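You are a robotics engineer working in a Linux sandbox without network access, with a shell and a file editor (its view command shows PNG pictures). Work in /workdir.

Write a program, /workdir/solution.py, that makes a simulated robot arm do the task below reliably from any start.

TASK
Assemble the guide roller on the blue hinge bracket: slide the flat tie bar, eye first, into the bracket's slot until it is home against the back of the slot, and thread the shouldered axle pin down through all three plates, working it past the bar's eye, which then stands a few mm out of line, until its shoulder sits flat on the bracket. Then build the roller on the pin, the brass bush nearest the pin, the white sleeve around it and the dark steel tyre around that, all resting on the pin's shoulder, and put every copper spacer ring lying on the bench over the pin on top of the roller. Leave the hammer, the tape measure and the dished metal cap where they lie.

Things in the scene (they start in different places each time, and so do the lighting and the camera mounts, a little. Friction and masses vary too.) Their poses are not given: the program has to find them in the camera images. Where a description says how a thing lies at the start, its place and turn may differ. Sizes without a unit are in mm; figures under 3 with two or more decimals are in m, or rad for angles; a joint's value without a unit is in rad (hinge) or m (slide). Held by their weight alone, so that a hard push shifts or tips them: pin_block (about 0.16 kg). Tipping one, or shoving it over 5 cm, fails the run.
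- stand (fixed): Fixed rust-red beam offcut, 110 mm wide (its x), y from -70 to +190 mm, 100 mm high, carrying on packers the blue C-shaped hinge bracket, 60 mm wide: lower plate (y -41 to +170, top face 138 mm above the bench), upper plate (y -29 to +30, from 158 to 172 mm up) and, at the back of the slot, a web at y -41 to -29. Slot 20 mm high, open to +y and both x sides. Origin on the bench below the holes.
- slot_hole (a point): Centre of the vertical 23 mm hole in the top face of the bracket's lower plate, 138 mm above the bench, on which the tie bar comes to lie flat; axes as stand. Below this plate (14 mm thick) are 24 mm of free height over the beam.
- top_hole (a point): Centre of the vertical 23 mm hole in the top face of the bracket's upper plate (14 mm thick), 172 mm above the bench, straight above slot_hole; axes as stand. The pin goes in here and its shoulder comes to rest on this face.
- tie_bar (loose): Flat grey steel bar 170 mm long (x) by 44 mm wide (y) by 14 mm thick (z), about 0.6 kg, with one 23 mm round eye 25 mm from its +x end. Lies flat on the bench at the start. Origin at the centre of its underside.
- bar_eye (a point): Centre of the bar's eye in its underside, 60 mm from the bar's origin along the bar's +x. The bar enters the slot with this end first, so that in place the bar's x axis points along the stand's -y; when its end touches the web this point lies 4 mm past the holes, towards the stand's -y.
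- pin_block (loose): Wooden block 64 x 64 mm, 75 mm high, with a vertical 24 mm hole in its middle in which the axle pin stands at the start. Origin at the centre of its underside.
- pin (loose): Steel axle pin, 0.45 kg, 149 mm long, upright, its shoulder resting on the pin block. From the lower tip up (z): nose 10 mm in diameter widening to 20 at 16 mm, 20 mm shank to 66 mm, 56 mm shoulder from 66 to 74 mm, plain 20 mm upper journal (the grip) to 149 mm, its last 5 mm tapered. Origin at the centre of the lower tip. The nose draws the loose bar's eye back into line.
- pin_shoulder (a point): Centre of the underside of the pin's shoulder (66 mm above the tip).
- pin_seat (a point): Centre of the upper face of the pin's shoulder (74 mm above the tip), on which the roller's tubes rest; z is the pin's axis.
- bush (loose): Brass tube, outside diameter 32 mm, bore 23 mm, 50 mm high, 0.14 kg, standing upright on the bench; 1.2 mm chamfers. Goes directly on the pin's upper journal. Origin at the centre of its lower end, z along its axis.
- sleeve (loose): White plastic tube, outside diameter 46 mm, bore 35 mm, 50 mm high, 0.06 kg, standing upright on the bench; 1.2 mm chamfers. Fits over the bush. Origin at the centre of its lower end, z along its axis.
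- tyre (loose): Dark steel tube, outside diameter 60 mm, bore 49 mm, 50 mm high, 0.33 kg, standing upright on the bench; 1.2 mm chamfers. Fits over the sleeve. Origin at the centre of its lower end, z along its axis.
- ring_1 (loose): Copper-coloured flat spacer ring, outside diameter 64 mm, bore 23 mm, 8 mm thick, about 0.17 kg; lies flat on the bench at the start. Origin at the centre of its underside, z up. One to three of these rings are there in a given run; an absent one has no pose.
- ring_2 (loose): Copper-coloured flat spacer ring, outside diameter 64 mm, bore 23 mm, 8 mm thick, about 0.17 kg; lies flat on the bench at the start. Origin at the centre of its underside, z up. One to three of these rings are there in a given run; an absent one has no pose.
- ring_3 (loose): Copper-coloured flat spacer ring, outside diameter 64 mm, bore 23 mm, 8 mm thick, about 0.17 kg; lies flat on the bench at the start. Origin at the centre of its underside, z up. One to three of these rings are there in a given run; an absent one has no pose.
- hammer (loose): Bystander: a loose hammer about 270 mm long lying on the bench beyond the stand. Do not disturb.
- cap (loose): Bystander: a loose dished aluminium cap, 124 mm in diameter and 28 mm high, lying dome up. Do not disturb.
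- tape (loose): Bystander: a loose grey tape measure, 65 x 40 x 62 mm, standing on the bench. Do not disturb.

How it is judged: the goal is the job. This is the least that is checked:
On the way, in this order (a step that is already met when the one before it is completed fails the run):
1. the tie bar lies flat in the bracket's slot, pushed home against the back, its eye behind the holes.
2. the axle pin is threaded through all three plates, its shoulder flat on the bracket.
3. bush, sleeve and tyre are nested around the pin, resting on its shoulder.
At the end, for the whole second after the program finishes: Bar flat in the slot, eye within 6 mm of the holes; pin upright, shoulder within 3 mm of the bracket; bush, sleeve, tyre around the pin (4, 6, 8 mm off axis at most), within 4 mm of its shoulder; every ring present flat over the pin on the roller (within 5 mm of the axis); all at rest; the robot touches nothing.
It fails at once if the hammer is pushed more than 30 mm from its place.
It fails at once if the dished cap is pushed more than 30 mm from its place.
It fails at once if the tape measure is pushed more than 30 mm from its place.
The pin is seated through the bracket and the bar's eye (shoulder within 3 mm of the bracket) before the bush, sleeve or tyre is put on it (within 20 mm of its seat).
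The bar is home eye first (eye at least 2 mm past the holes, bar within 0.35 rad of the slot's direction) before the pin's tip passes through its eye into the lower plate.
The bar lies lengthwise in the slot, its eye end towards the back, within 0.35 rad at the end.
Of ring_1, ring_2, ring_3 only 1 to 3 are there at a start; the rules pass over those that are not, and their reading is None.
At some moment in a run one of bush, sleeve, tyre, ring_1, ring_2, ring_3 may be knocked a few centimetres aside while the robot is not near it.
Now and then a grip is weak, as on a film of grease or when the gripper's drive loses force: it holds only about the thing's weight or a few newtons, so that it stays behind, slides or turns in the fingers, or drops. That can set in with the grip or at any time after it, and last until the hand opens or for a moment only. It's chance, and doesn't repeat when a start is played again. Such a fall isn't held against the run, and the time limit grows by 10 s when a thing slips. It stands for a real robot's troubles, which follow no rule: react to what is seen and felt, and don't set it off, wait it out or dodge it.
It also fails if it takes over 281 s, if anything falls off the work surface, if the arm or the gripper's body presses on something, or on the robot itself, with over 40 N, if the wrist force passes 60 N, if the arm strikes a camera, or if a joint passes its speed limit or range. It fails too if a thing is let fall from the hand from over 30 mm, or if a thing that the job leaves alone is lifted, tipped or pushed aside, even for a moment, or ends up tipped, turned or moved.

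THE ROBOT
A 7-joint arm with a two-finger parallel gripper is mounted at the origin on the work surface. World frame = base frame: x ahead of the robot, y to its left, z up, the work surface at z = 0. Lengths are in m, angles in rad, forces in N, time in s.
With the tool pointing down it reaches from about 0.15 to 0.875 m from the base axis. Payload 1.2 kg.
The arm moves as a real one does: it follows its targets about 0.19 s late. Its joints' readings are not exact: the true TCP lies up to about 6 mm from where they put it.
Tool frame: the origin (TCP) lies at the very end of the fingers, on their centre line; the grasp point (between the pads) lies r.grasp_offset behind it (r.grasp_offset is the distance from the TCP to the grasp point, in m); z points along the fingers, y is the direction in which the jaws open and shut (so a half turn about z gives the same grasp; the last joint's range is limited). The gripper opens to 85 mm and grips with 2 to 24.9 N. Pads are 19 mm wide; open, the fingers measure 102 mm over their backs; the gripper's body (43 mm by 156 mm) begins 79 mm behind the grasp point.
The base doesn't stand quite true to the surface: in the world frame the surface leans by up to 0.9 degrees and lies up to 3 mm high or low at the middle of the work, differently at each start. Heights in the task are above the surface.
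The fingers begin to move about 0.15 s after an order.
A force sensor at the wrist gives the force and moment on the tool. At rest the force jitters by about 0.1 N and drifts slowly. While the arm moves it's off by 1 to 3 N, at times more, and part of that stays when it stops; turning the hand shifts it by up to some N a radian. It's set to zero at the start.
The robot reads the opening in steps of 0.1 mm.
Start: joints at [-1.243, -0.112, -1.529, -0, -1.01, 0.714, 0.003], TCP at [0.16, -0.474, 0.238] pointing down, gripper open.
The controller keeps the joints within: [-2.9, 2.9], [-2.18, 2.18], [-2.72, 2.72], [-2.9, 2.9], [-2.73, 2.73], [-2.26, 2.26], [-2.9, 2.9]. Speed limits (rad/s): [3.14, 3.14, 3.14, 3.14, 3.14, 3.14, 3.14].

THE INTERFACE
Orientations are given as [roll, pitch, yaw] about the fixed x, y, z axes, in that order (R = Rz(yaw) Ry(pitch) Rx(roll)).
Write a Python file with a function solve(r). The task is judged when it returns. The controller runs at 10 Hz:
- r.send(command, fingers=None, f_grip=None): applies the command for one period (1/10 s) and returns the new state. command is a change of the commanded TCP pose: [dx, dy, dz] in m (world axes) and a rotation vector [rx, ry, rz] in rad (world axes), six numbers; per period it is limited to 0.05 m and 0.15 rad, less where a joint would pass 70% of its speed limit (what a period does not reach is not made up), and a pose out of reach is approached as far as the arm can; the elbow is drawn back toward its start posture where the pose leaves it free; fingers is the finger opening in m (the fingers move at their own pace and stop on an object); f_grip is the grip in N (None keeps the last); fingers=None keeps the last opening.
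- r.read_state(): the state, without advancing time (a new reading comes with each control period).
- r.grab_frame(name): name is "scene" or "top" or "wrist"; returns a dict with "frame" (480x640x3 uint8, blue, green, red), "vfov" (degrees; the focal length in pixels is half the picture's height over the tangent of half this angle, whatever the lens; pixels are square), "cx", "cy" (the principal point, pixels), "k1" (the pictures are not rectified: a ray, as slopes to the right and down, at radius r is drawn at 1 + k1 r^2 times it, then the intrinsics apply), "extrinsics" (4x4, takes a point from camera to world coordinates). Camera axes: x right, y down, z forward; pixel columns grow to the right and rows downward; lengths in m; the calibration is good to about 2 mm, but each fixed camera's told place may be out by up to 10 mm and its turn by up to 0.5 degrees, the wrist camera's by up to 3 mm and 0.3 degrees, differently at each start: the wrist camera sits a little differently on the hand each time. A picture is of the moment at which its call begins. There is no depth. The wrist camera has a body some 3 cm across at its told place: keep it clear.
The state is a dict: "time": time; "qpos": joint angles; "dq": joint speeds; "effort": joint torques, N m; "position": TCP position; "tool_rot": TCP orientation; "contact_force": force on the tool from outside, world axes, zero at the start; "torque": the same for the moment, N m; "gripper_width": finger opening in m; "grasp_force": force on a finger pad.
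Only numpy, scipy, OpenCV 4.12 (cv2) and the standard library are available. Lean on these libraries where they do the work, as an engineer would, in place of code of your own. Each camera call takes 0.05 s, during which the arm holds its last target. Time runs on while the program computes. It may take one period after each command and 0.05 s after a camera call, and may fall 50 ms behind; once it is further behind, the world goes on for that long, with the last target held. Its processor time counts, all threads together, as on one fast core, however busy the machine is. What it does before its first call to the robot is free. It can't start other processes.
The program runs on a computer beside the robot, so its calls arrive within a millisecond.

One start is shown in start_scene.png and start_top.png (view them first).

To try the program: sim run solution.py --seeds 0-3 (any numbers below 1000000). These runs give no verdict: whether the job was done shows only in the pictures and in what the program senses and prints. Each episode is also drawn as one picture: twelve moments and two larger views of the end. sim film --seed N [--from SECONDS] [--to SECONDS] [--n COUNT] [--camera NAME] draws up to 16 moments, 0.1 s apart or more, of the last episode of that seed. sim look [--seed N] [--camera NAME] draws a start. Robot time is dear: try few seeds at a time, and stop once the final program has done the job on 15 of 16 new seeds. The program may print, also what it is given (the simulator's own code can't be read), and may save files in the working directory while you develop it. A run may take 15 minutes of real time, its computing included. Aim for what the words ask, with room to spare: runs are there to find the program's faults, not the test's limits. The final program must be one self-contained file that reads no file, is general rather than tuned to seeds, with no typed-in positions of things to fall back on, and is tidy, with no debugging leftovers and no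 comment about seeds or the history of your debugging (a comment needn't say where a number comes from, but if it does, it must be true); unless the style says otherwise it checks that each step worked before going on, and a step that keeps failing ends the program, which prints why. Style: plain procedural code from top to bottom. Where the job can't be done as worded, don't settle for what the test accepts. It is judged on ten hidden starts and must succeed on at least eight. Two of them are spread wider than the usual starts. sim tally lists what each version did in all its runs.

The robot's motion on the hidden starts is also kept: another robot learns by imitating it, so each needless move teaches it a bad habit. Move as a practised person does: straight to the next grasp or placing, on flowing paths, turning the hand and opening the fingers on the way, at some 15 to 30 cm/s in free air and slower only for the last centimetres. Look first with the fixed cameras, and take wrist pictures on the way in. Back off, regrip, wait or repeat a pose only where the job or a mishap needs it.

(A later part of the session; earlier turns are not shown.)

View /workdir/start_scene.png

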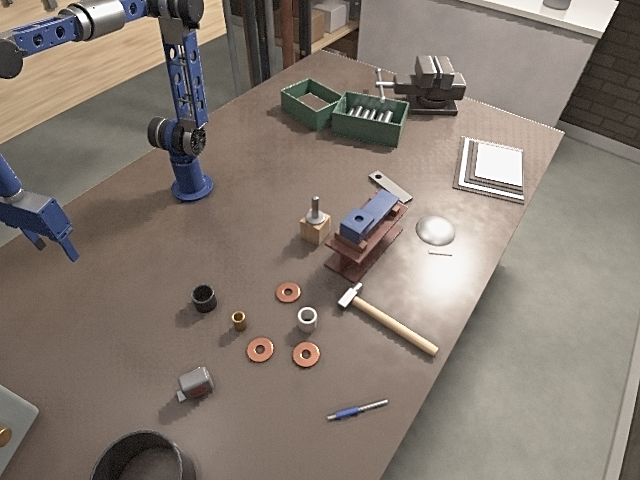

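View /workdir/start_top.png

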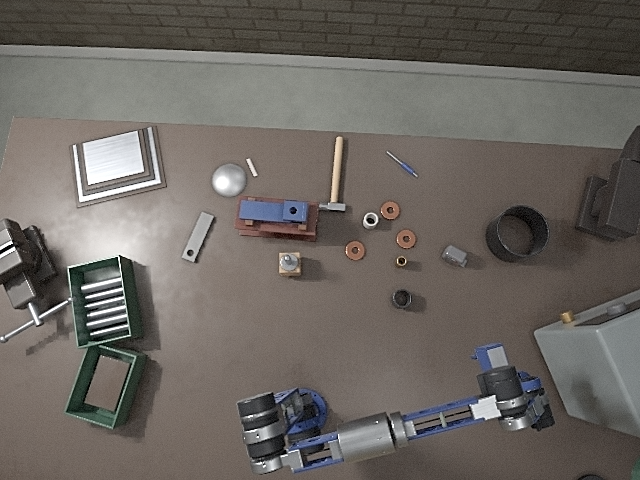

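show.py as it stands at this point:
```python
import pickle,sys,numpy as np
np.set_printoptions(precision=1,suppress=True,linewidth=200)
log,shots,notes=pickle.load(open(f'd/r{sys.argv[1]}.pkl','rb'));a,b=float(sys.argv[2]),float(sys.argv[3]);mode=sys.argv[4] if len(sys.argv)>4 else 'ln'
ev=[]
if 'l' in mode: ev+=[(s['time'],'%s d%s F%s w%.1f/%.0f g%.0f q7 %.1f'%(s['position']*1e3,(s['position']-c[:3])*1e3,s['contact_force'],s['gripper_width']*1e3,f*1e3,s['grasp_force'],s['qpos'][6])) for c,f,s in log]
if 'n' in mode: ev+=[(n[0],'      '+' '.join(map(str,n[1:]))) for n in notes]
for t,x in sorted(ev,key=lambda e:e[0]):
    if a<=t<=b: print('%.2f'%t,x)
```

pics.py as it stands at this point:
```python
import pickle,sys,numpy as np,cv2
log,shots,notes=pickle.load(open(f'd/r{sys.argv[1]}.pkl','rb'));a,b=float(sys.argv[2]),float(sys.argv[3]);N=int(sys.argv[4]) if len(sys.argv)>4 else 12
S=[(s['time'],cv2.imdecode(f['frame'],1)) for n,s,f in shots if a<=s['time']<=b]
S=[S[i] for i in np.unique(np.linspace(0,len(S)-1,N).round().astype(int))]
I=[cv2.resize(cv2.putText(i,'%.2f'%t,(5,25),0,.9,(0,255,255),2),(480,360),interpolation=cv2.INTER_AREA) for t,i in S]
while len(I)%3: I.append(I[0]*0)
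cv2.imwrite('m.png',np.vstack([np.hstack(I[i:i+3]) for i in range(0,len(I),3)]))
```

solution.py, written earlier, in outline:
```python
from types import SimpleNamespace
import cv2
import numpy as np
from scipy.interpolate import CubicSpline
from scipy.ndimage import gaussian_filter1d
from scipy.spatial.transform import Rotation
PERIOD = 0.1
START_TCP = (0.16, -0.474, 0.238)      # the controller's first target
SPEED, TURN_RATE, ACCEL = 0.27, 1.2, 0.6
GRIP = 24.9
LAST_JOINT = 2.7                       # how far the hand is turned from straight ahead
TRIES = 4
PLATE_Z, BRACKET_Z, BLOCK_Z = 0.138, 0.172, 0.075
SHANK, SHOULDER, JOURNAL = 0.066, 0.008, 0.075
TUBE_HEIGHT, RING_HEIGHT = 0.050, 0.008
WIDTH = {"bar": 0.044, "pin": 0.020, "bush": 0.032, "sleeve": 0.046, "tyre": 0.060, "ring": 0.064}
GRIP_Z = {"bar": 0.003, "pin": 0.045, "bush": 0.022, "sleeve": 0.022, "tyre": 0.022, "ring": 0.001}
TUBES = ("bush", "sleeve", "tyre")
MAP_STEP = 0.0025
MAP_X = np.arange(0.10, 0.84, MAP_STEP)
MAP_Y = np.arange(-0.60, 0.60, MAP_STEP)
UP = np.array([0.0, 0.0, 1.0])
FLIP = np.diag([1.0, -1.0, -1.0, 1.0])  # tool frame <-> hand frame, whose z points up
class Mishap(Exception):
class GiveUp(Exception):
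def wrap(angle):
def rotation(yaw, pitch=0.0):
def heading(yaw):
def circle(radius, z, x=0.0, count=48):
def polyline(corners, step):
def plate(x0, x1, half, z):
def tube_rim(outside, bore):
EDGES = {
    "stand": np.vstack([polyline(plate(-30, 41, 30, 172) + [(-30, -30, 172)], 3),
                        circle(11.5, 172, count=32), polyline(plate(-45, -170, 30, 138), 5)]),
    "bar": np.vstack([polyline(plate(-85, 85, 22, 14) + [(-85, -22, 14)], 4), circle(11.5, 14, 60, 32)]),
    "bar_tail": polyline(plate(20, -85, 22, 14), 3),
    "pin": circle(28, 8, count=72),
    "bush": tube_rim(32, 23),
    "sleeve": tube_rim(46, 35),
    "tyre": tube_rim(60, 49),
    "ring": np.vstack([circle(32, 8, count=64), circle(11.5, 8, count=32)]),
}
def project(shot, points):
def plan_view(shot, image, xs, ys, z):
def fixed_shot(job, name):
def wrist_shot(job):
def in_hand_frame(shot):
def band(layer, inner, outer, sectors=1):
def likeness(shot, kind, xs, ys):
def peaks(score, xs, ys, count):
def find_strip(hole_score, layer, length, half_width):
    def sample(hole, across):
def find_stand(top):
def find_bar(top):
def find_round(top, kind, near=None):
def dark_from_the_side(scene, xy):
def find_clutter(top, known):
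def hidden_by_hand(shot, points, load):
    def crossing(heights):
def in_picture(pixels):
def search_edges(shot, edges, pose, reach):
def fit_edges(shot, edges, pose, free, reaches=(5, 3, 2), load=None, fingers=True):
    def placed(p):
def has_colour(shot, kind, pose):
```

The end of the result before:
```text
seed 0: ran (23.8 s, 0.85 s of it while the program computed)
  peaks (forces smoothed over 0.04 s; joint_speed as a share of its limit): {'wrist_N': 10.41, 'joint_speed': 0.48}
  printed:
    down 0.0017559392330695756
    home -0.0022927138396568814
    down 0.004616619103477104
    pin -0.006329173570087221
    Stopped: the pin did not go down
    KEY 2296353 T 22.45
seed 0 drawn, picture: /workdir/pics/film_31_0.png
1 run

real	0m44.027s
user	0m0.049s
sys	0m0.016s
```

```bash
cd /workdir; python3 show.py 0 0 5 n; python3 show.py 0 5 23;  python3 pics.py 0 5 23 15
```

View /workdir/m.png

```text
1.10       ring [ 353.6 -375.5   -3.     0.     0. ]
1.45       ring [ 353.4 -376.    -2.6    0.     0. ]
1.80       ring [ 354.1 -377.    -3.8    0.     0. ]
1.80       ring [ 535.7 -392.3   -3.3    0.     0. ]
1.80       ring [ 521.1 -204.6    1.3    0.     0. ]
2.15       ring [ 354.6 -378.3   -5.3    0.     0. ]
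2.15       ring [ 537.1 -393.6   -5.7    0.     0. ]
2.15       ring [ 522.4 -205.    -0.2    0.     0. ]
2.50       ring [ 354.6 -380.1   -7.5    0.     0. ]
2.50       ring [ 537.9 -395.5   -8.1    0.     0. ]
2.50       ring [ 523.5 -205.8   -1.3    0.     0. ]
2.85       ring [ 354.5 -382.1   -8.8    0.     0. ]
2.85       ring [ 524.4 -207.    -2.     0.     0. ]
3.20       pin [467.1 -46.4  61.9   0.    0. ]
3.20       ring [ 525.3 -208.1   -4.7    0.     0. ]
3.55       pin [469.1 -51.7  71.2   0.    0. ]
3.55       ring [ 526.2 -210.1   -7.2    0.     0. ]
3.90       pin [468.6 -53.   66.5   0.    0. ]
4.25       stand [ 617.8  129.5    2.4 4565.7    0. ]
4.60       bar [ 396.6  318.7    7.3 1804.2    0. ]
4.60       stand [ 618.9  129.8    3.5 4566.3    0. ]
4.85       bar [ 396.6  319.4    6.7 1804.3    0. ]
5.05 [441.  273.  185.4] d[ 24.9 -24.5  38.4] F[ 0.5 -0.4 -0.2] w66.0/66 g0 q7 1.9
5.10       bar [ 396.5  320.1    6.2 1803.8    0. ]
5.20 [419.9 291.3 156.3] d[ 18.8 -21.4  34. ] F[-0.1 -0.4 -0.9] w66.0/66 g0 q7 1.9
5.30 [410.5 304.4 140.1] d[ 12.9 -12.   36.3] F[ 0.7  0.1 -0.5] w66.0/66 g0 q7 2.0
5.35       bar [ 396.5  320.6    6.  1803.8    0. ]
5.45 [398.6 314.7 114.6] d[ 1.2 -2.3 43.1] F[-0.6  0.5  0.5] w66.0/66 g0 q7 2.0
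5.55 [398.9 318.3  94.3] d[ 1.5  1.2 40.8] F[0.1 0.9 1.1] w66.0/66 g0 q7 2.0
5.60       bar [ 396.3  321.     5.4 1803.6    0. ]
5.70 [395.6 316.3  63.1] d[-1.6 -1.1 31. ] F[-0.5 -0.5  0.2] w66.0/66 g0 q7 2.0
5.80 [398.  318.1  47.3] d[ 0.8  0.6 25.8] F[ 0.4  0.2 -0.1] w66.0/66 g0 q7 2.0
5.85       bar [ 396.   321.     5.6 1803.9    0. ]
5.95 [396.  316.6  27.6] d[-1.  -0.9 15.8] F[ 0.5  0.  -0.2] w66.0/66 g0 q7 2.0
6.05 [397.  317.6  19.5] d[ 0.1  0.  10.1] F[-0.1  0.1 -0.2] w66.0/66 g0 q7 2.0
6.20 [396.5 317.5  11.9] d[-0.3 -0.   3.4] F[ 0.1  0.  -0.1] w66.0/66 g0 q7 2.0
6.30 [396.2 317.4  10.3] d[-0.7 -0.2  1.7] F[-0.2 -0.  -0.2] w66.0/0 g0 q7 2.0
6.40 [396.4 317.7   9.7] d[-0.4  0.1  1.1] F[ 0.1  0.1 -0.2] w63.2/0 g0 q7 2.0
6.50 [396.5 317.7   9.4] d[-0.4  0.2  0.9] F[ 0.   0.2 -0. ] w51.9/0 g0 q7 2.0
6.60 [396.5 317.8   9.4] d[-0.3  0.2  0.8] F[0.1 0.1 0.2] w43.8/0 g25 q7 2.0
6.70 [396.5 317.8   9.3] d[-0.3  0.2  0.8] F[0.  0.2 0.4] w43.8/0 g25 q7 2.0
6.75       hand [ 3.3 -0.1 -3.8  0.   0. ] 0.98
6.85 [396.5 317.8   9.3] d[-0.3  0.2 -2.3] F[0.1 0.2 0.7] w43.8/0 g25 q7 2.0
6.90       hand [  3.5  -0.1  -3.1   0.  -14.5] 0.93
7.00 [396.5 317.8   9.3] d[ -0.4   0.3 -17.9] F[ 0.4  0.6 -0.5] w43.8/0 g25 q7 2.0
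7.10 [391.5 313.8  12.1] d[ -7.   -3.4 -32. ] F[-0.2  0.4 -7.3] w43.8/0 g25 q7 2.0
7.20 [389.3 311.9  24.7] d[-17.   -3.3 -35.3] F[-2.2 -0.4 -7.2] w43.8/0 g25 q7 2.0
7.25       hand [  3.9  -0.1  -3.2   0.  -12. ] 0.95
7.35 [403.5 317.4  50.3] d[-18.5   5.9 -29.5] F[ 1.4  1.2 -5. ] w43.8/0 g25 q7 1.9
7.45 [407.9 312.3  63.8] d[-24.7   3.2 -28.9] F[-1.5  0.  -6.7] w43.8/0 g25 q7 1.8
7.55 [420.6 311.   79.6] d[-22.4   4.4 -26. ] F[ 0.2  0.6 -6. ] w43.8/0 g25 q7 1.7
7.60       hand [  4.2  -0.1  -3.3   0.  -11.8] 0.84
7.70 [437.5 308.3  99.5] d[-21.2   5.2 -25.6] F[-0.1  0.6 -6.5] w43.8/0 g25 q7 1.5
7.80 [444.  304.3 111.1] d[-25.2   3.7 -27. ] F[-1.5 -0.1 -6.2] w43.8/0 g25 q7 1.4
7.90 [457.2 302.5 125.5] d[-22.6   4.4 -25.5] F[-0.6  0.9 -5.4] w43.8/0 g25 q7 1.2
7.95       hand [  3.3  -0.1  -3.4   0.  -15.5] 0.83
8.05 [474.3 299.1 144.6] d[-21.1   5.  -24.7] F[-0.5  0.6 -6.4] w43.8/0 g25 q7 1.0
8.15 [481.  295.2 155.7] d[-24.8   3.8 -23. ] F[-2.5 -1.3 -6.3] w43.8/0 g25 q7 0.9
8.25 [493.8 294.1 168.2] d[-22.6   5.2 -14.8] F[-0.7 -0.8 -5.5] w43.8/0 g25 q7 0.8
8.30       hand [  3.5  -0.1  -3.6   0.  -17.1] 0.88
8.40 [510.  289.4 179.3] d[-22.1   4.2  -6.9] F[-1.  -0.3 -5.2] w43.8/0 g25 q7 0.6
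8.50 [517.2 285.8 182.3] d[-25.3   3.   -6. ] F[-2.  -0.7 -6.1] w43.8/0 g25 q7 0.4
8.55       hand [  3.4  -0.1  -3.5   0.  -13. ] 0.9
8.65 [535.7 284.5 185.9] d[-22.5   5.6  -5.4] F[-0.1 -0.7 -6.6] w43.8/0 g25 q7 0.2
8.75 [543. 281. 188.] d[-25.8   4.7  -5.4] F[-1.5  0.2 -6.1] w43.8/0 g25 q7 0.1
8.80       hand [ 3.2 -0.1 -3.7  0.  -9.1] 0.93
8.90 [562.  277.3 190.8] d[-22.4   4.8  -5.7] F[ 0.  -0.9 -6.4] w43.8/0 g25 q7 -0.1
9.00 [569.9 273.8 193.1] d[-25.    3.8  -5.5] F[-2.  -1.7 -4.8] w43.8/0 g25 q7 -0.2
9.05       hand [ 3.2 -0.1 -3.8  0.  -6.1] 0.92
9.15 [587.6 271.7 195.9] d[-23.    5.6  -5. ] F[ 0.1 -0.1 -5.7] w43.8/0 g25 q7 -0.4
9.25 [595.7 268.8 197.9] d[-25.4   5.2  -3.3] F[-1.6 -0.7 -5.6] w43.8/0 g25 q7 -0.5
9.30       hand [  3.2  -0.1  -3.4   0.  -14.7] 0.93
9.40 [614.1 264.8 199. ] d[-20.5   4.4   2. ] F[-0.7 -1.1 -5.2] w43.8/0 g25 q7 -0.7
9.50 [622.1 261.6 197.9] d[-15.4   2.   11.6] F[-1.3 -1.2 -5.2] w43.8/0 g25 q7 -0.8
9.55       hand [  3.2  -0.1  -3.2   0.  -19.5] 0.93
9.65 [633.3 258.5 188.2] d[-4.7 -1.1 19.7] F[ 0.3 -1.8 -6.1] w43.8/0 g25 q7 -1.0
9.75 [636.2 256.  181.5] d[-1.8 -3.6 21.4] F[-0.9 -2.6 -5.1] w43.8/0 g25 q7 -1.0
9.80       hand [  3.3  -0.1  -3.1   0.  -18.7] 0.93
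9.90 [638.6 258.6 166.1] d[ 0.6 -1.  13. ] F[-0.7 -0.8 -6.5] w43.8/0 g25 q7 -1.0
10.00 [636.3 260.1 159.6] d[-1.8  0.5  6.9] F[-0.9 -1.2 -6.6] w43.8/0 g25 q7 -1.0
10.10 [635.6 261.4 155.1] d[-2.5  1.8  4.9] F[-0.7 -1.1 -6.1] w43.8/0 g25 q7 -1.0
10.20 [637.3 261.3 153. ] d[-0.7  1.7  4.4] F[-0.8 -1.5 -6.2] w43.8/0 g25 q7 -1.0
10.30 [638.2 261.9 151.1] d[0.2 2.3 3.7] F[-0.2 -1.5 -5.9] w43.8/0 g25 q7 -1.0
10.40 [637.  261.5 149.3] d[-1.   1.8  3.1] F[-0.9 -1.  -6. ] w43.8/0 g25 q7 -1.0
10.50 [636.3 260.4 147.8] d[-1.7  0.8  2.8] F[-0.9 -1.2 -5.7] w43.8/0 g25 q7 -1.0
10.60 [636.9 260.2 146.7] d[-1.1  0.6  2.9] F[-0.8 -1.3 -4.7] w43.8/0 g25 q7 -1.0
10.70 [637.6 260.2 146.5] d[-0.4  0.6  3.9] F[-0.9 -1.4 -2.8] w43.8/0 g25 q7 -1.0
10.80 [637.9 260.2 146.4] d[-0.1  0.6  5. ] F[-2.  -1.6  0.2] w43.8/0 g25 q7 -1.0
10.90 [638.3 260.3 146.4] d[0.3 0.7 6.2] F[-2.3 -1.6  3.9] w43.8/0 g25 q7 -1.0
11.00 [638.6 260.4 146.4] d[ 0.6  0.7 -0. ] F[-2.7 -1.8  6.3] w43.8/0 g25 q7 -1.0
11.10 [638.6 260.4 146.3] d[ 0.6  0.7 -2.1] F[-2.5 -1.8  6. ] w43.8/0 g25 q7 -1.0
11.20 [638.6 260.4 146.4] d[ 0.6  0.8 -2. ] F[-1.3 -1.1  2.6] w43.8/0 g25 q7 -1.0
11.30 [638.6 260.4 146.4] d[ 1.7  8.7 -2. ] F[-0.9 -0.6  1.4] w43.8/0 g25 q7 -1.0
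11.40 [638.7 258.2 146.5] d[ 2.4 10.5 -1.9] F[-0.3 -0.1 -1.8] w43.8/0 g25 q7 -1.0
11.50 [637.3 252.  146.4] d[ 1.4  7.2 -1.8] F[-0.8 -1.  -3.2] w43.8/0 g25 q7 -1.0
11.60 [636.4 247.5 146.4] d[ 1.   5.7 -1.5] F[-0.8 -0.8 -3.3] w43.8/0 g25 q7 -1.0
11.70 [635.5 243.9 146.5] d[ 0.5  5.  -1.1] F[-0.7 -1.2 -4. ] w43.8/0 g25 q7 -1.1
11.80 [634.8 240.7 146.6] d[ 0.2  4.8 -0.6] F[-0.5 -0.9 -4.4] w43.8/0 g25 q7 -1.1
11.90 [634.3 237.8 146.6] d[ 0.1  5.4 -0.1] F[-0.2 -1.2 -4.8] w43.8/0 g25 q7 -1.1
12.00 [633.9 234.7 146.6] d[0.4 7.5 0.4] F[-0.6 -1.2 -5.1] w43.8/0 g25 q7 -1.1
12.10 [633.4 230.8 146.5] d[ 1.  11.4  0.9] F[-0.7 -0.8 -4.9] w43.8/0 g25 q7 -1.1
12.20 [632.7 224.9 146.4] d[ 1.6 14.4  1.2] F[-0.6 -0.8 -4.2] w43.8/0 g25 q7 -1.1
12.30 [631.7 217.2 146.2] d[ 1.6 14.1  1.5] F[-0.9 -0.6 -4.6] w43.8/0 g25 q7 -1.1
12.40 [630.8 209.2 146.1] d[ 1.4 10.9  1.9] F[-1.2 -0.8 -4.3] w43.8/0 g25 q7 -1.1
12.50 [630.2 202.7 146.1] d[1.3 7.6 2.3] F[-0.4 -0.5 -3. ] w43.8/0 g25 q7 -1.1
12.60 [629.8 198.4 146. ] d[1.1 5.3 2.5] F[-0.4 -0.3 -1.9] w43.8/0 g25 q7 -1.1
12.70 [629.6 195.7 146. ] d[1.1 3.9 2.7] F[-0.6 -0.5 -1. ] w43.8/0 g25 q7 -1.1
12.80 [629.4 194.1 146. ] d[1.  3.5 2.8] F[-0.4  0.2  0.1] w43.8/0 g25 q7 -1.1
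12.90 [629.3 192.9 145.9] d[1.1 3.5 2.8] F[-0.5  0.2  1.2] w43.8/0 g25 q7 -1.1
13.00 [629.1 191.8 145.9] d[1.1 3.6 2.8] F[-0.3  0.1  2.3] w43.8/0 g25 q7 -1.1
13.10 [628.9 190.6 145.9] d[1.1 3.6 2.8] F[-0.2  0.7  3.1] w43.8/0 g25 q7 -1.1
13.20 [628.8 189.4 145.9] d[1.1 3.5 2.7] F[-0.4  0.7  4.5] w43.8/0 g25 q7 -1.1
13.30 [628.6 188.1 145.9] d[1.1 3.5 2.7] F[-0.4  0.5  4.9] w43.8/0 g25 q7 -1.1
13.40 [628.4 186.9 145.9] d[1.1 3.5 2.7] F[-0.7  0.9  5.5] w43.8/0 g25 q7 -1.1
13.50 [628.2 186.  145.8] d[1.1 3.8 2.6] F[-0.8  2.1  5.3] w43.8/0 g25 q7 -1.1
13.60 [628.2 186.  145.9] d[1.3 4.9 2.6] F[-0.6  2.9  5. ] w43.8/0 g25 q7 -1.1
13.70 [628.2 186.  145.9] d[1.4 6.1 2.6] F[-0.2  4.   5. ] w43.8/0 g25 q7 -1.1
13.80 [628.2 186.  145.9] d[ 0.5 -0.1  2.7] F[-0.1  4.7  4.8] w43.8/0 g25 q7 -1.1
13.90 [628.2 186.  145.9] d[ 0.5 -0.   3.9] F[0.5 2.6 5.2] w43.8/0 g25 q7 -1.1
14.00 [628.2 186.  145.9] d[ 0.5 -0.1  5.1] F[0.5 1.9 5.6] w43.8/0 g25 q7 -1.1
14.10 [628.2 186.  145.9] d[ 0.5 -0.   6.2] F[-0.1  1.7  6.8] w43.8/0 g25 q7 -1.1
14.20 [628.2 186.  145.9] d[0.5 0.  7.4] F[-0.4  1.6  7.7] w43.8/0 g25 q7 -1.1
14.30 [628.2 186.  145.8] d[0.5 0.1 8.6] F[-0.9  1.4  8.6] w43.8/0 g25 q7 -1.1
14.40 [628.2 186.  145.8] d[0.5 0.2 9.8] F[-0.8  1.3  9.1] w43.8/0 g25 q7 -1.1
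14.50 [628.2 186.  145.8] d[ 0.5  0.2 -0. ] F[-0.9  1.4 10.1] w43.8/0 g25 q7 -1.1
14.60 [628.2 186.  145.9] d[0.5 0.2 0. ] F[-0.8  1.4  7.7] w43.8/60 g25 q7 -1.1
14.70 [626.6 183.8 145. ] d[-1.1 -2.  -0.9] F[-0.  -0.7 -0.6] w46.6/60 g0 q7 -1.1
14.80 [623.7 180.5 144.1] d[-4.  -5.3 -4.8] F[-1.  -1.4 -0. ] w56.9/60 g0 q7 -1.1
14.95 [626.  180.3 146.3] d[ -1.7  -5.5 -18.3] F[-1.  -1.5 -0.6] w59.9/60 g0 q7 -1.1
15.05 [626.4 181.5 153.2] d[ -1.   -3.9 -27.8] F[-1.  -1.9  0. ] w60.0/60 g0 q7 -1.1
15.15 [626.9 183.6 165.7] d[  1.6   1.3 -26.6] F[-1.2 -1.  -0.5] w60.0/60 g0 q7 -1.1
15.30 [625.2 187.3 185.9] d[ 10.7  21.3 -11.5] F[-0.7 -0.   0.2] w60.0/42 g0 q7 -1.1
15.40 [620.6 179.5 194.7] d[19.2 33.1 -2.8] F[-0.1 -0.9  0.5] w57.2/42 g0 q7 -1.1
15.50 [611.1 163.6 199.6] d[24.7 39.6  2.1] F[-0.4 -1.3  0.4] w46.2/42 g0 q7 -1.2
15.55       stand [ 617.9  125.6   -1.5 4577.8    0. ]
15.65 [592.2 133.9 201.5] d[28.2 43.6  4. ] F[-0.5 -2.2 -0.3] w42.2/42 g0 q7 -1.2
15.75 [579.4 114.4 201.5] d[30.3 46.6  4.6] F[-0.2  0.2 -0.2] w42.0/42 g0 q7 -1.2
15.80       stand [ 617.7  127.5   -0.5 4571.3    0. ]
15.90 [557.2  75.3 201.7] d[30.5 41.2  7.6] F[-0.2 -1.7 -0.1] w42.0/42 g0 q7 -1.3
16.00 [542.9  55.7 200.2] d[31.  43.7  8. ] F[-0.7 -2.3  0.4] w42.0/42 g0 q7 -1.3
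16.15 [519.7  19.5 197.8] d[27.1 36.6  8.2] F[-0.1 -1.7 -0.7] w42.0/42 g0 q7 -1.4
16.25 [507.4   1.4 195.9] d[25.6 34.6  7.8] F[-0.4 -2.9 -0.1] w42.0/42 g0 q7 -1.4
16.30       pin [468.3 -62.5  56.7   0.    0. ]
16.40 [488.  -25.8 193.4] d[17.1 29.  17.1] F[-1.6 -1.9  0.5] w42.0/42 g0 q7 -1.5
16.50 [481.  -42.  187.4] d[12.4 18.5 25.4] F[-0.6 -2.1  0.4] w42.0/42 g0 q7 -1.5
16.55       pin [469.7 -56.6  61.6   0.    0. ]
16.65 [470.1 -58.  170.3] d[ 0.9  0.3 30.8] F[-1.2 -2.   0.2] w42.0/42 g0 q7 -1.5
16.75 [470.8 -58.6 156.6] d[ 1.3 -1.3 29.1] F[-0.9 -1.2  0.3] w42.0/42 g0 q7 -1.5
16.80       pin [470.2 -54.4  66.5   0.    0. ]
16.90 [468.5 -57.5 135.5] d[-1.4 -1.9 18.4] F[-0.1 -1.4 -0.3] w42.0/42 g0 q7 -1.5
17.00 [469.4 -56.4 126.2] d[-0.6 -1.5 13. ] F[-0.7 -1.6 -0.1] w42.0/42 g0 q7 -1.5
17.05       pin [470.3 -54.3  67.7   0.    0. ]
17.15 [470.3 -53.6 116.6] d[0.1 1.  4.7] F[-1.  -1.3 -0.1] w42.0/42 g0 q7 -1.5
17.25 [469.8 -52.8 114.1] d[-0.4  1.8  2.3] F[-1.1 -1.5 -0.1] w42.0/0 g0 q7 -1.5
17.35 [469.6 -53.1 113. ] d[-0.6  1.4  1.2] F[-0.7 -1.6 -0.3] w39.2/0 g0 q7 -1.5
17.45 [469.8 -52.8 112.7] d[-0.4  1.7  0.9] F[-0.9 -1.8 -0.2] w27.9/0 g0 q7 -1.5
17.55 [470.  -52.9 112.6] d[-0.2  1.6  0.8] F[-0.6 -1.3 -0.3] w19.4/0 g25 q7 -1.5
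17.65 [470.  -53.2 112.6] d[-0.2  1.4  0.8] F[-0.8 -1.  -0.6] w19.4/0 g25 q7 -1.5
17.70       hand [    1.4     1.    -45.  -3141.6     0. ] 0.74
17.80 [469.9 -53.6 112.6] d[-0.3  0.9 -2.3] F[-0.8 -0.4  0.4] w19.4/0 g25 q7 -1.5
17.85       hand [    2.2     1.    -48.3 -3141.6     0. ] 0.65
17.95 [469.8 -54.  112.6] d[ -0.4   0.5 -18. ] F[-0.6 -0.3  0.2] w19.4/0 g25 q7 -1.5
18.05 [465.8 -54.4 115.7] d[ -4.4   0.2 -32.9] F[-0.9 -1.2 -5.9] w19.4/0 g25 q7 -1.5
18.15 [463.6 -54.3 130.2] d[ -6.6   0.3 -41.3] F[-2.5 -1.3 -5.9] w19.4/0 g25 q7 -1.5
18.20       hand [    2.5     1.    -49.  -3141.6     0. ] 0.7
18.30 [469.6 -55.  161.3] d[ -1.7  -1.9 -39.6] F[-0.  -1.5 -4.1] w19.4/0 g25 q7 -1.5
18.35       hand [    3.      1.    -50.1 -3141.6     0. ] 0.65
18.45 [471.2 -54.7 190.3] d[-10.7 -14.8 -31.4] F[-1.2 -1.4 -4. ] w19.4/0 g25 q7 -1.5
18.55 [473.1 -53.4 208.2] d[-21.9 -30.  -29.3] F[-3.  -2.  -4.3] w19.4/0 g25 q7 -1.5
18.60       hand [    2.9     1.    -50.3 -3141.6     0. ] 0.67
18.70 [491.  -33.3 233. ] d[-24.7 -35.9 -29.3] F[ 0.7 -1.7 -4.9] w19.4/0 g25 q7 -1.5
18.80 [498.7 -17.5 248.3] d[-30.9 -37.4 -30.5] F[-3.  -0.9 -4.6] w19.4/0 g25 q7 -1.4
18.85       hand [    1.7     1.    -45.5 -3141.6     0. ] 0.74
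18.95 [525.2   7.9 274. ] d[-24.  -36.2 -25.2] F[ 1.5 -0.9 -4.6] w19.4/0 g25 q7 -1.4
19.05 [532.2  25.7 287.7] d[-29.9 -34.3 -18. ] F[-3.2 -1.9 -4.7] w19.4/0 g25 q7 -1.4
19.10       hand [    2.6     1.    -49.4 -3141.6     0. ] 0.77
19.20 [557.8  50.7 304.5] d[-26.7 -37.5  -5.5] F[ 0.6 -1.4 -3.3] w19.4/0 g25 q7 -1.3
19.30 [566.2  64.1 309.2] d[-31.2 -40.1  -2.6] F[-4.1 -1.9 -4.4] w19.4/0 g25 q7 -1.3
19.35       hand [    2.2     1.    -48.6 -3141.6     0. ] 0.67
19.45 [592.5  92.2 313.3] d[-19.4 -29.9   2.3] F[ 0.6 -0.9 -4.1] w19.4/0 g25 q7 -1.3
19.55 [597.8 107.8 313.3] d[-18.6 -19.9   7.7] F[-2.4 -1.3 -4.7] w19.4/0 g25 q7 -1.2
19.60       hand [    1.9     1.    -48.  -3141.6     0. ] 0.7
19.70 [613.6 122.8 309.1] d[-4.2 -6.5 15.1] F[ 0.3 -0.8 -4.2] w19.4/0 g25 q7 -1.2
19.80 [613.1 125.9 303.6] d[-4.9 -3.6 14.8] F[-2.  -1.1 -4.7] w19.4/0 g25 q7 -1.2
19.85       hand [    2.3     1.    -49.1 -3141.6     0. ] 0.7
19.95 [619.7 129.1 295.4] d[ 1.7 -0.5  7.2] F[ 0.2 -1.4 -4.4] w19.4/0 g25 q7 -1.2
20.05 [616.1 128.8 291.5] d[-1.9 -0.9 12.2] F[-1.9 -1.5 -4.6] w19.4/0 g25 q7 -1.2
20.15 [618.6 129.6 285.9] d[ 0.6 -0.1 15.7] F[-0.5 -1.8 -3.8] w19.4/0 g25 q7 -1.2
20.25 [619.1 129.9 277.4] d[ 1.1  0.2 13.4] F[-0.6 -1.2 -4.4] w19.4/0 g25 q7 -1.2
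20.35 [616.  129.3 268.6] d[-2.1 -0.4  7.7] F[-1.8 -1.6 -5. ] w19.4/0 g25 q7 -1.2
20.45 [617.9 129.6 262.9] d[-0.1 -0.1  5.1] F[-0.8 -1.4 -4.7] w19.4/0 g25 q7 -1.2
20.55 [618.2 129.  259.2] d[ 0.2 -0.7  4.4] F[-0.6 -1.7 -4.7] w19.4/0 g25 q7 -1.2
20.65 [617.2 128.  256.3] d[-0.8 -1.6  4.5] F[-0.7 -1.6 -4.7] w19.4/0 g25 q7 -1.2
20.75 [618.  128.5 253.9] d[-0.  -1.2  5.1] F[-1.  -1.3 -4.4] w19.4/0 g25 q7 -1.2
20.85 [618.  129.1 251.4] d[ 0.  -0.6  6.5] F[-0.6 -2.2 -3.7] w19.4/0 g25 q7 -1.2
20.95 [617.9 128.1 248.5] d[-0.1 -1.5  9.5] F[-0.8 -2.  -3.8] w19.4/0 g25 q7 -1.2
21.05 [618.3 126.2 243.9] d[ 0.2 -3.5 10.9] F[-1.1 -2.2 -4.2] w19.4/0 g25 q7 -1.2
21.15 [618.  126.9 238.3] d[-0.1 -2.8  9.3] F[-0.4 -1.9 -4.3] w19.4/0 g25 q7 -1.2
21.25 [617.8 127.1 233.3] d[-0.2 -2.6  6.9] F[-0.2 -2.4 -4.2] w19.4/0 g25 q7 -1.2
21.35 [617.6 127.8 229.8] d[-0.4 -1.8  5.1] F[-0.8 -2.6 -4.1] w19.4/0 g25 q7 -1.2
21.45 [617.4 128.8 227.5] d[-0.6 -0.8  3.9] F[-0.8 -2.1 -4.5] w19.4/0 g25 q7 -1.2
21.55 [617.4 129.3 226. ] d[-0.6 -0.3  3.6] F[-1.1 -2.1 -4.5] w19.4/0 g25 q7 -1.2
21.65 [617.5 129.4 224.7] d[-0.6 -0.2  3.5] F[-0.8 -2.3 -4.5] w19.4/0 g25 q7 -1.2
21.75 [617.5 129.5 223.6] d[-0.5 -0.2  3.6] F[-0.8 -2.1 -4.4] w19.4/0 g25 q7 -1.2
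21.85 [617.5 129.5 222.4] d[-0.5 -0.1  3.7] F[-0.6 -2.7 -3.9] w19.4/0 g25 q7 -1.2
21.95 [617.7 129.6 221.3] d[-0.4 -0.1  3.8] F[-0.8 -2.7 -4.1] w19.4/0 g25 q7 -1.2
22.05 [617.7 129.6 220.2] d[-0.3 -0.   3.9] F[-1.  -2.8 -3.9] w19.4/0 g25 q7 -1.2
22.15 [617.7 129.6 218.7] d[-0.3 -0.   3.5] F[-0.9 -2.9 -4.3] w19.4/0 g25 q7 -1.2
22.25 [617.7 129.6 217.1] d[-0.3 -0.   3.2] F[-1.1 -3.1 -4.2] w19.4/0 g25 q7 -1.2
22.35 [617.7 129.6 215.7] d[-0.3 -0.   2.9] F[-0.8 -2.8 -4.2] w19.4/0 g25 q7 -1.2
22.45 [617.7 129.6 214.3] d[-0.3 -0.   2.8] F[-0.6 -3.  -4. ] w19.4/0 g25 q7 -1.2
```

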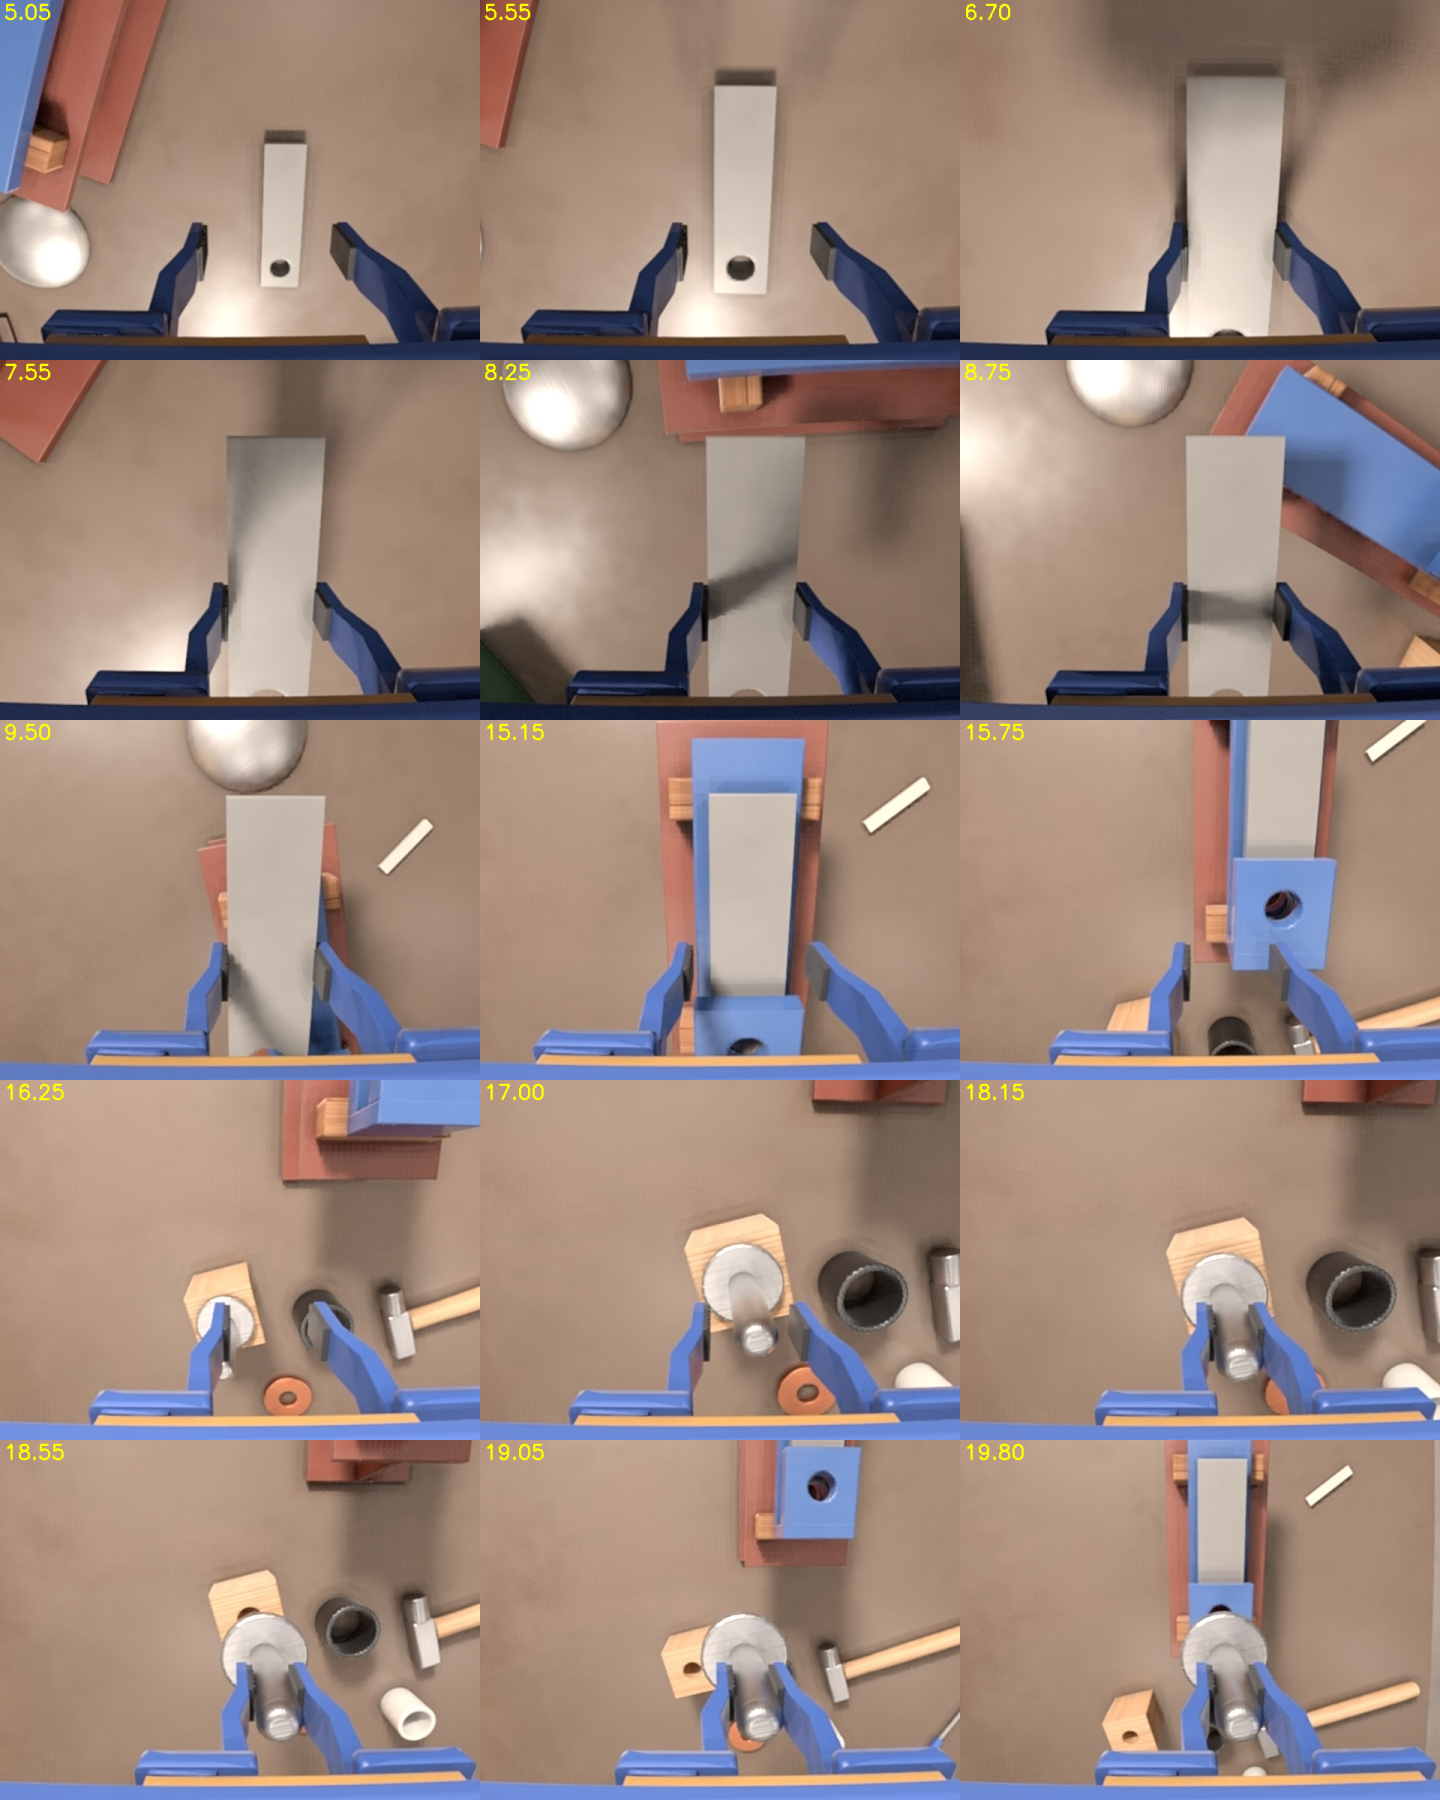

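```bash
cd /workdir; cat > rep.py <<'E'
import pickle,sys
from solution import *
np.set_printoptions(precision=1,suppress=True,linewidth=200)
def replay(sd):
    log,shots,notes=pickle.load(open(f'd/r{sd}.pkl','rb'))
    for n,s,f in shots: f['frame']=cv2.imdecode(f['frame'],1)
    job=SimpleNamespace(camera_shift=np.zeros(3),heights={})
    def use(i): job.r=SimpleNamespace(read_state=lambda:shots[i][1],grab_frame=lambda n:shots[i][2] if n=='wrist' else [f for m,_,f in shots if m==n][0])
    use(0);calibrate_wrist_camera(job);survey(job)
    W=[]
    for i,(n,s,f) in enumerate(shots):
        if n=='wrist': use(i);W.append((s['time'],wrist_shot(job)))
    return job,W
def overlay(shot,edges,pose,z=4,half=90):
    uv=project(shot,edges[:,:3]@rotation(pose[3],pose[4]).T+pose[:3]);c=uv.mean(0).round().astype(int)
    im=cv2.getRectSubPix(shot['frame'],(2*half+1,2*half+1),tuple(map(float,c)));im=cv2.resize(im,None,fx=z,fy=z,interpolation=cv2.INTER_CUBIC)
    for q in (uv-c+half+.5)*z: cv2.circle(im,tuple(q.astype(int)),1,(0,0,255),-1)
    return im
E
cat > a5.py <<'E'
from rep import *
job,W=replay(0);I=[]
for th in job.things[1:]:
  for t0,t1 in ((0,5),(15,17.2)):
    A=np.zeros((3,3));b=np.zeros(3);o=[]
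    for t,s in W:
        if not t0<t<t1: continue
        p=measure(s,th.kind,th.pose,.03)
        if p is None: continue
        top=p[:3]+EDGES[th.kind][0,2]*UP;c=s['extrinsics'][:3,3];d=np.linalg.norm(top-c);u=(top-c)/d
        M=(np.eye(3)-np.outer(u,u))/d**2;A+=M;b+=M@p[:3];o.append(round(p[2]*1e3,1))
        if th.kind=='pin' and t>16.6: I.append(overlay(s,EDGES['pin'],p))
    if len(o)>1: print(th.kind,np.linalg.solve(A,b)*1e3,'sd %.1f'%(np.sqrt(np.linalg.inv(A)[2,2])*4),o)
cv2.imwrite('m.png',np.hstack(I))
E
python3 a5.py
```

View /workdir/m.png

```text
pin [470.1 -52.3  73.6] sd 3.6 [np.float64(61.2), np.float64(73.3), np.float64(66.4)]
pin [470.1 -50.6  79.4] sd 6.6 [np.float64(56.6), np.float64(61.4), np.float64(67.3), np.float64(67.8)]
bush [ 318.4 -303.7   -0.8] sd 1.5 [np.float64(0.0), np.float64(0.0), np.float64(0.0), np.float64(0.0), np.float64(0.0), np.float64(0.0), np.float64(0.0)]
sleeve [ 642.8 -218.9    2.6] sd 4.6 [np.float64(0.0), np.float64(0.0), np.float64(0.0)]
tyre [573.8 -91.3   1.6] sd 2.2 [np.float64(0.0), np.float64(0.0), np.float64(0.0), np.float64(0.0), np.float64(0.0)]
tyre [573.6 -92.3   0.1] sd 12.2 [np.float64(0.0), np.float64(0.0), np.float64(0.0)]
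ring [ 354.5 -378.2   -1.8] sd 2.1 [np.float64(-3.1), np.float64(-2.7), np.float64(-3.7), np.float64(-5.4), np.float64(-7.5), np.float64(-8.8)]
ring [ 534.9 -393.9   -0.6] sd 5.6 [np.float64(-3.5), np.float64(-5.8), np.float64(-8.3)]
ring [ 524.2 -206.9    0.1] sd 2.1 [np.float64(1.2), np.float64(-0.2), np.float64(-1.5), np.float64(-2.1), np.float64(-4.8), np.float64(-7.2)]
ring [ 527.7 -220.6  -17.7] sd 48.6 [np.float64(-5.3), np.float64(-11.1)]
```

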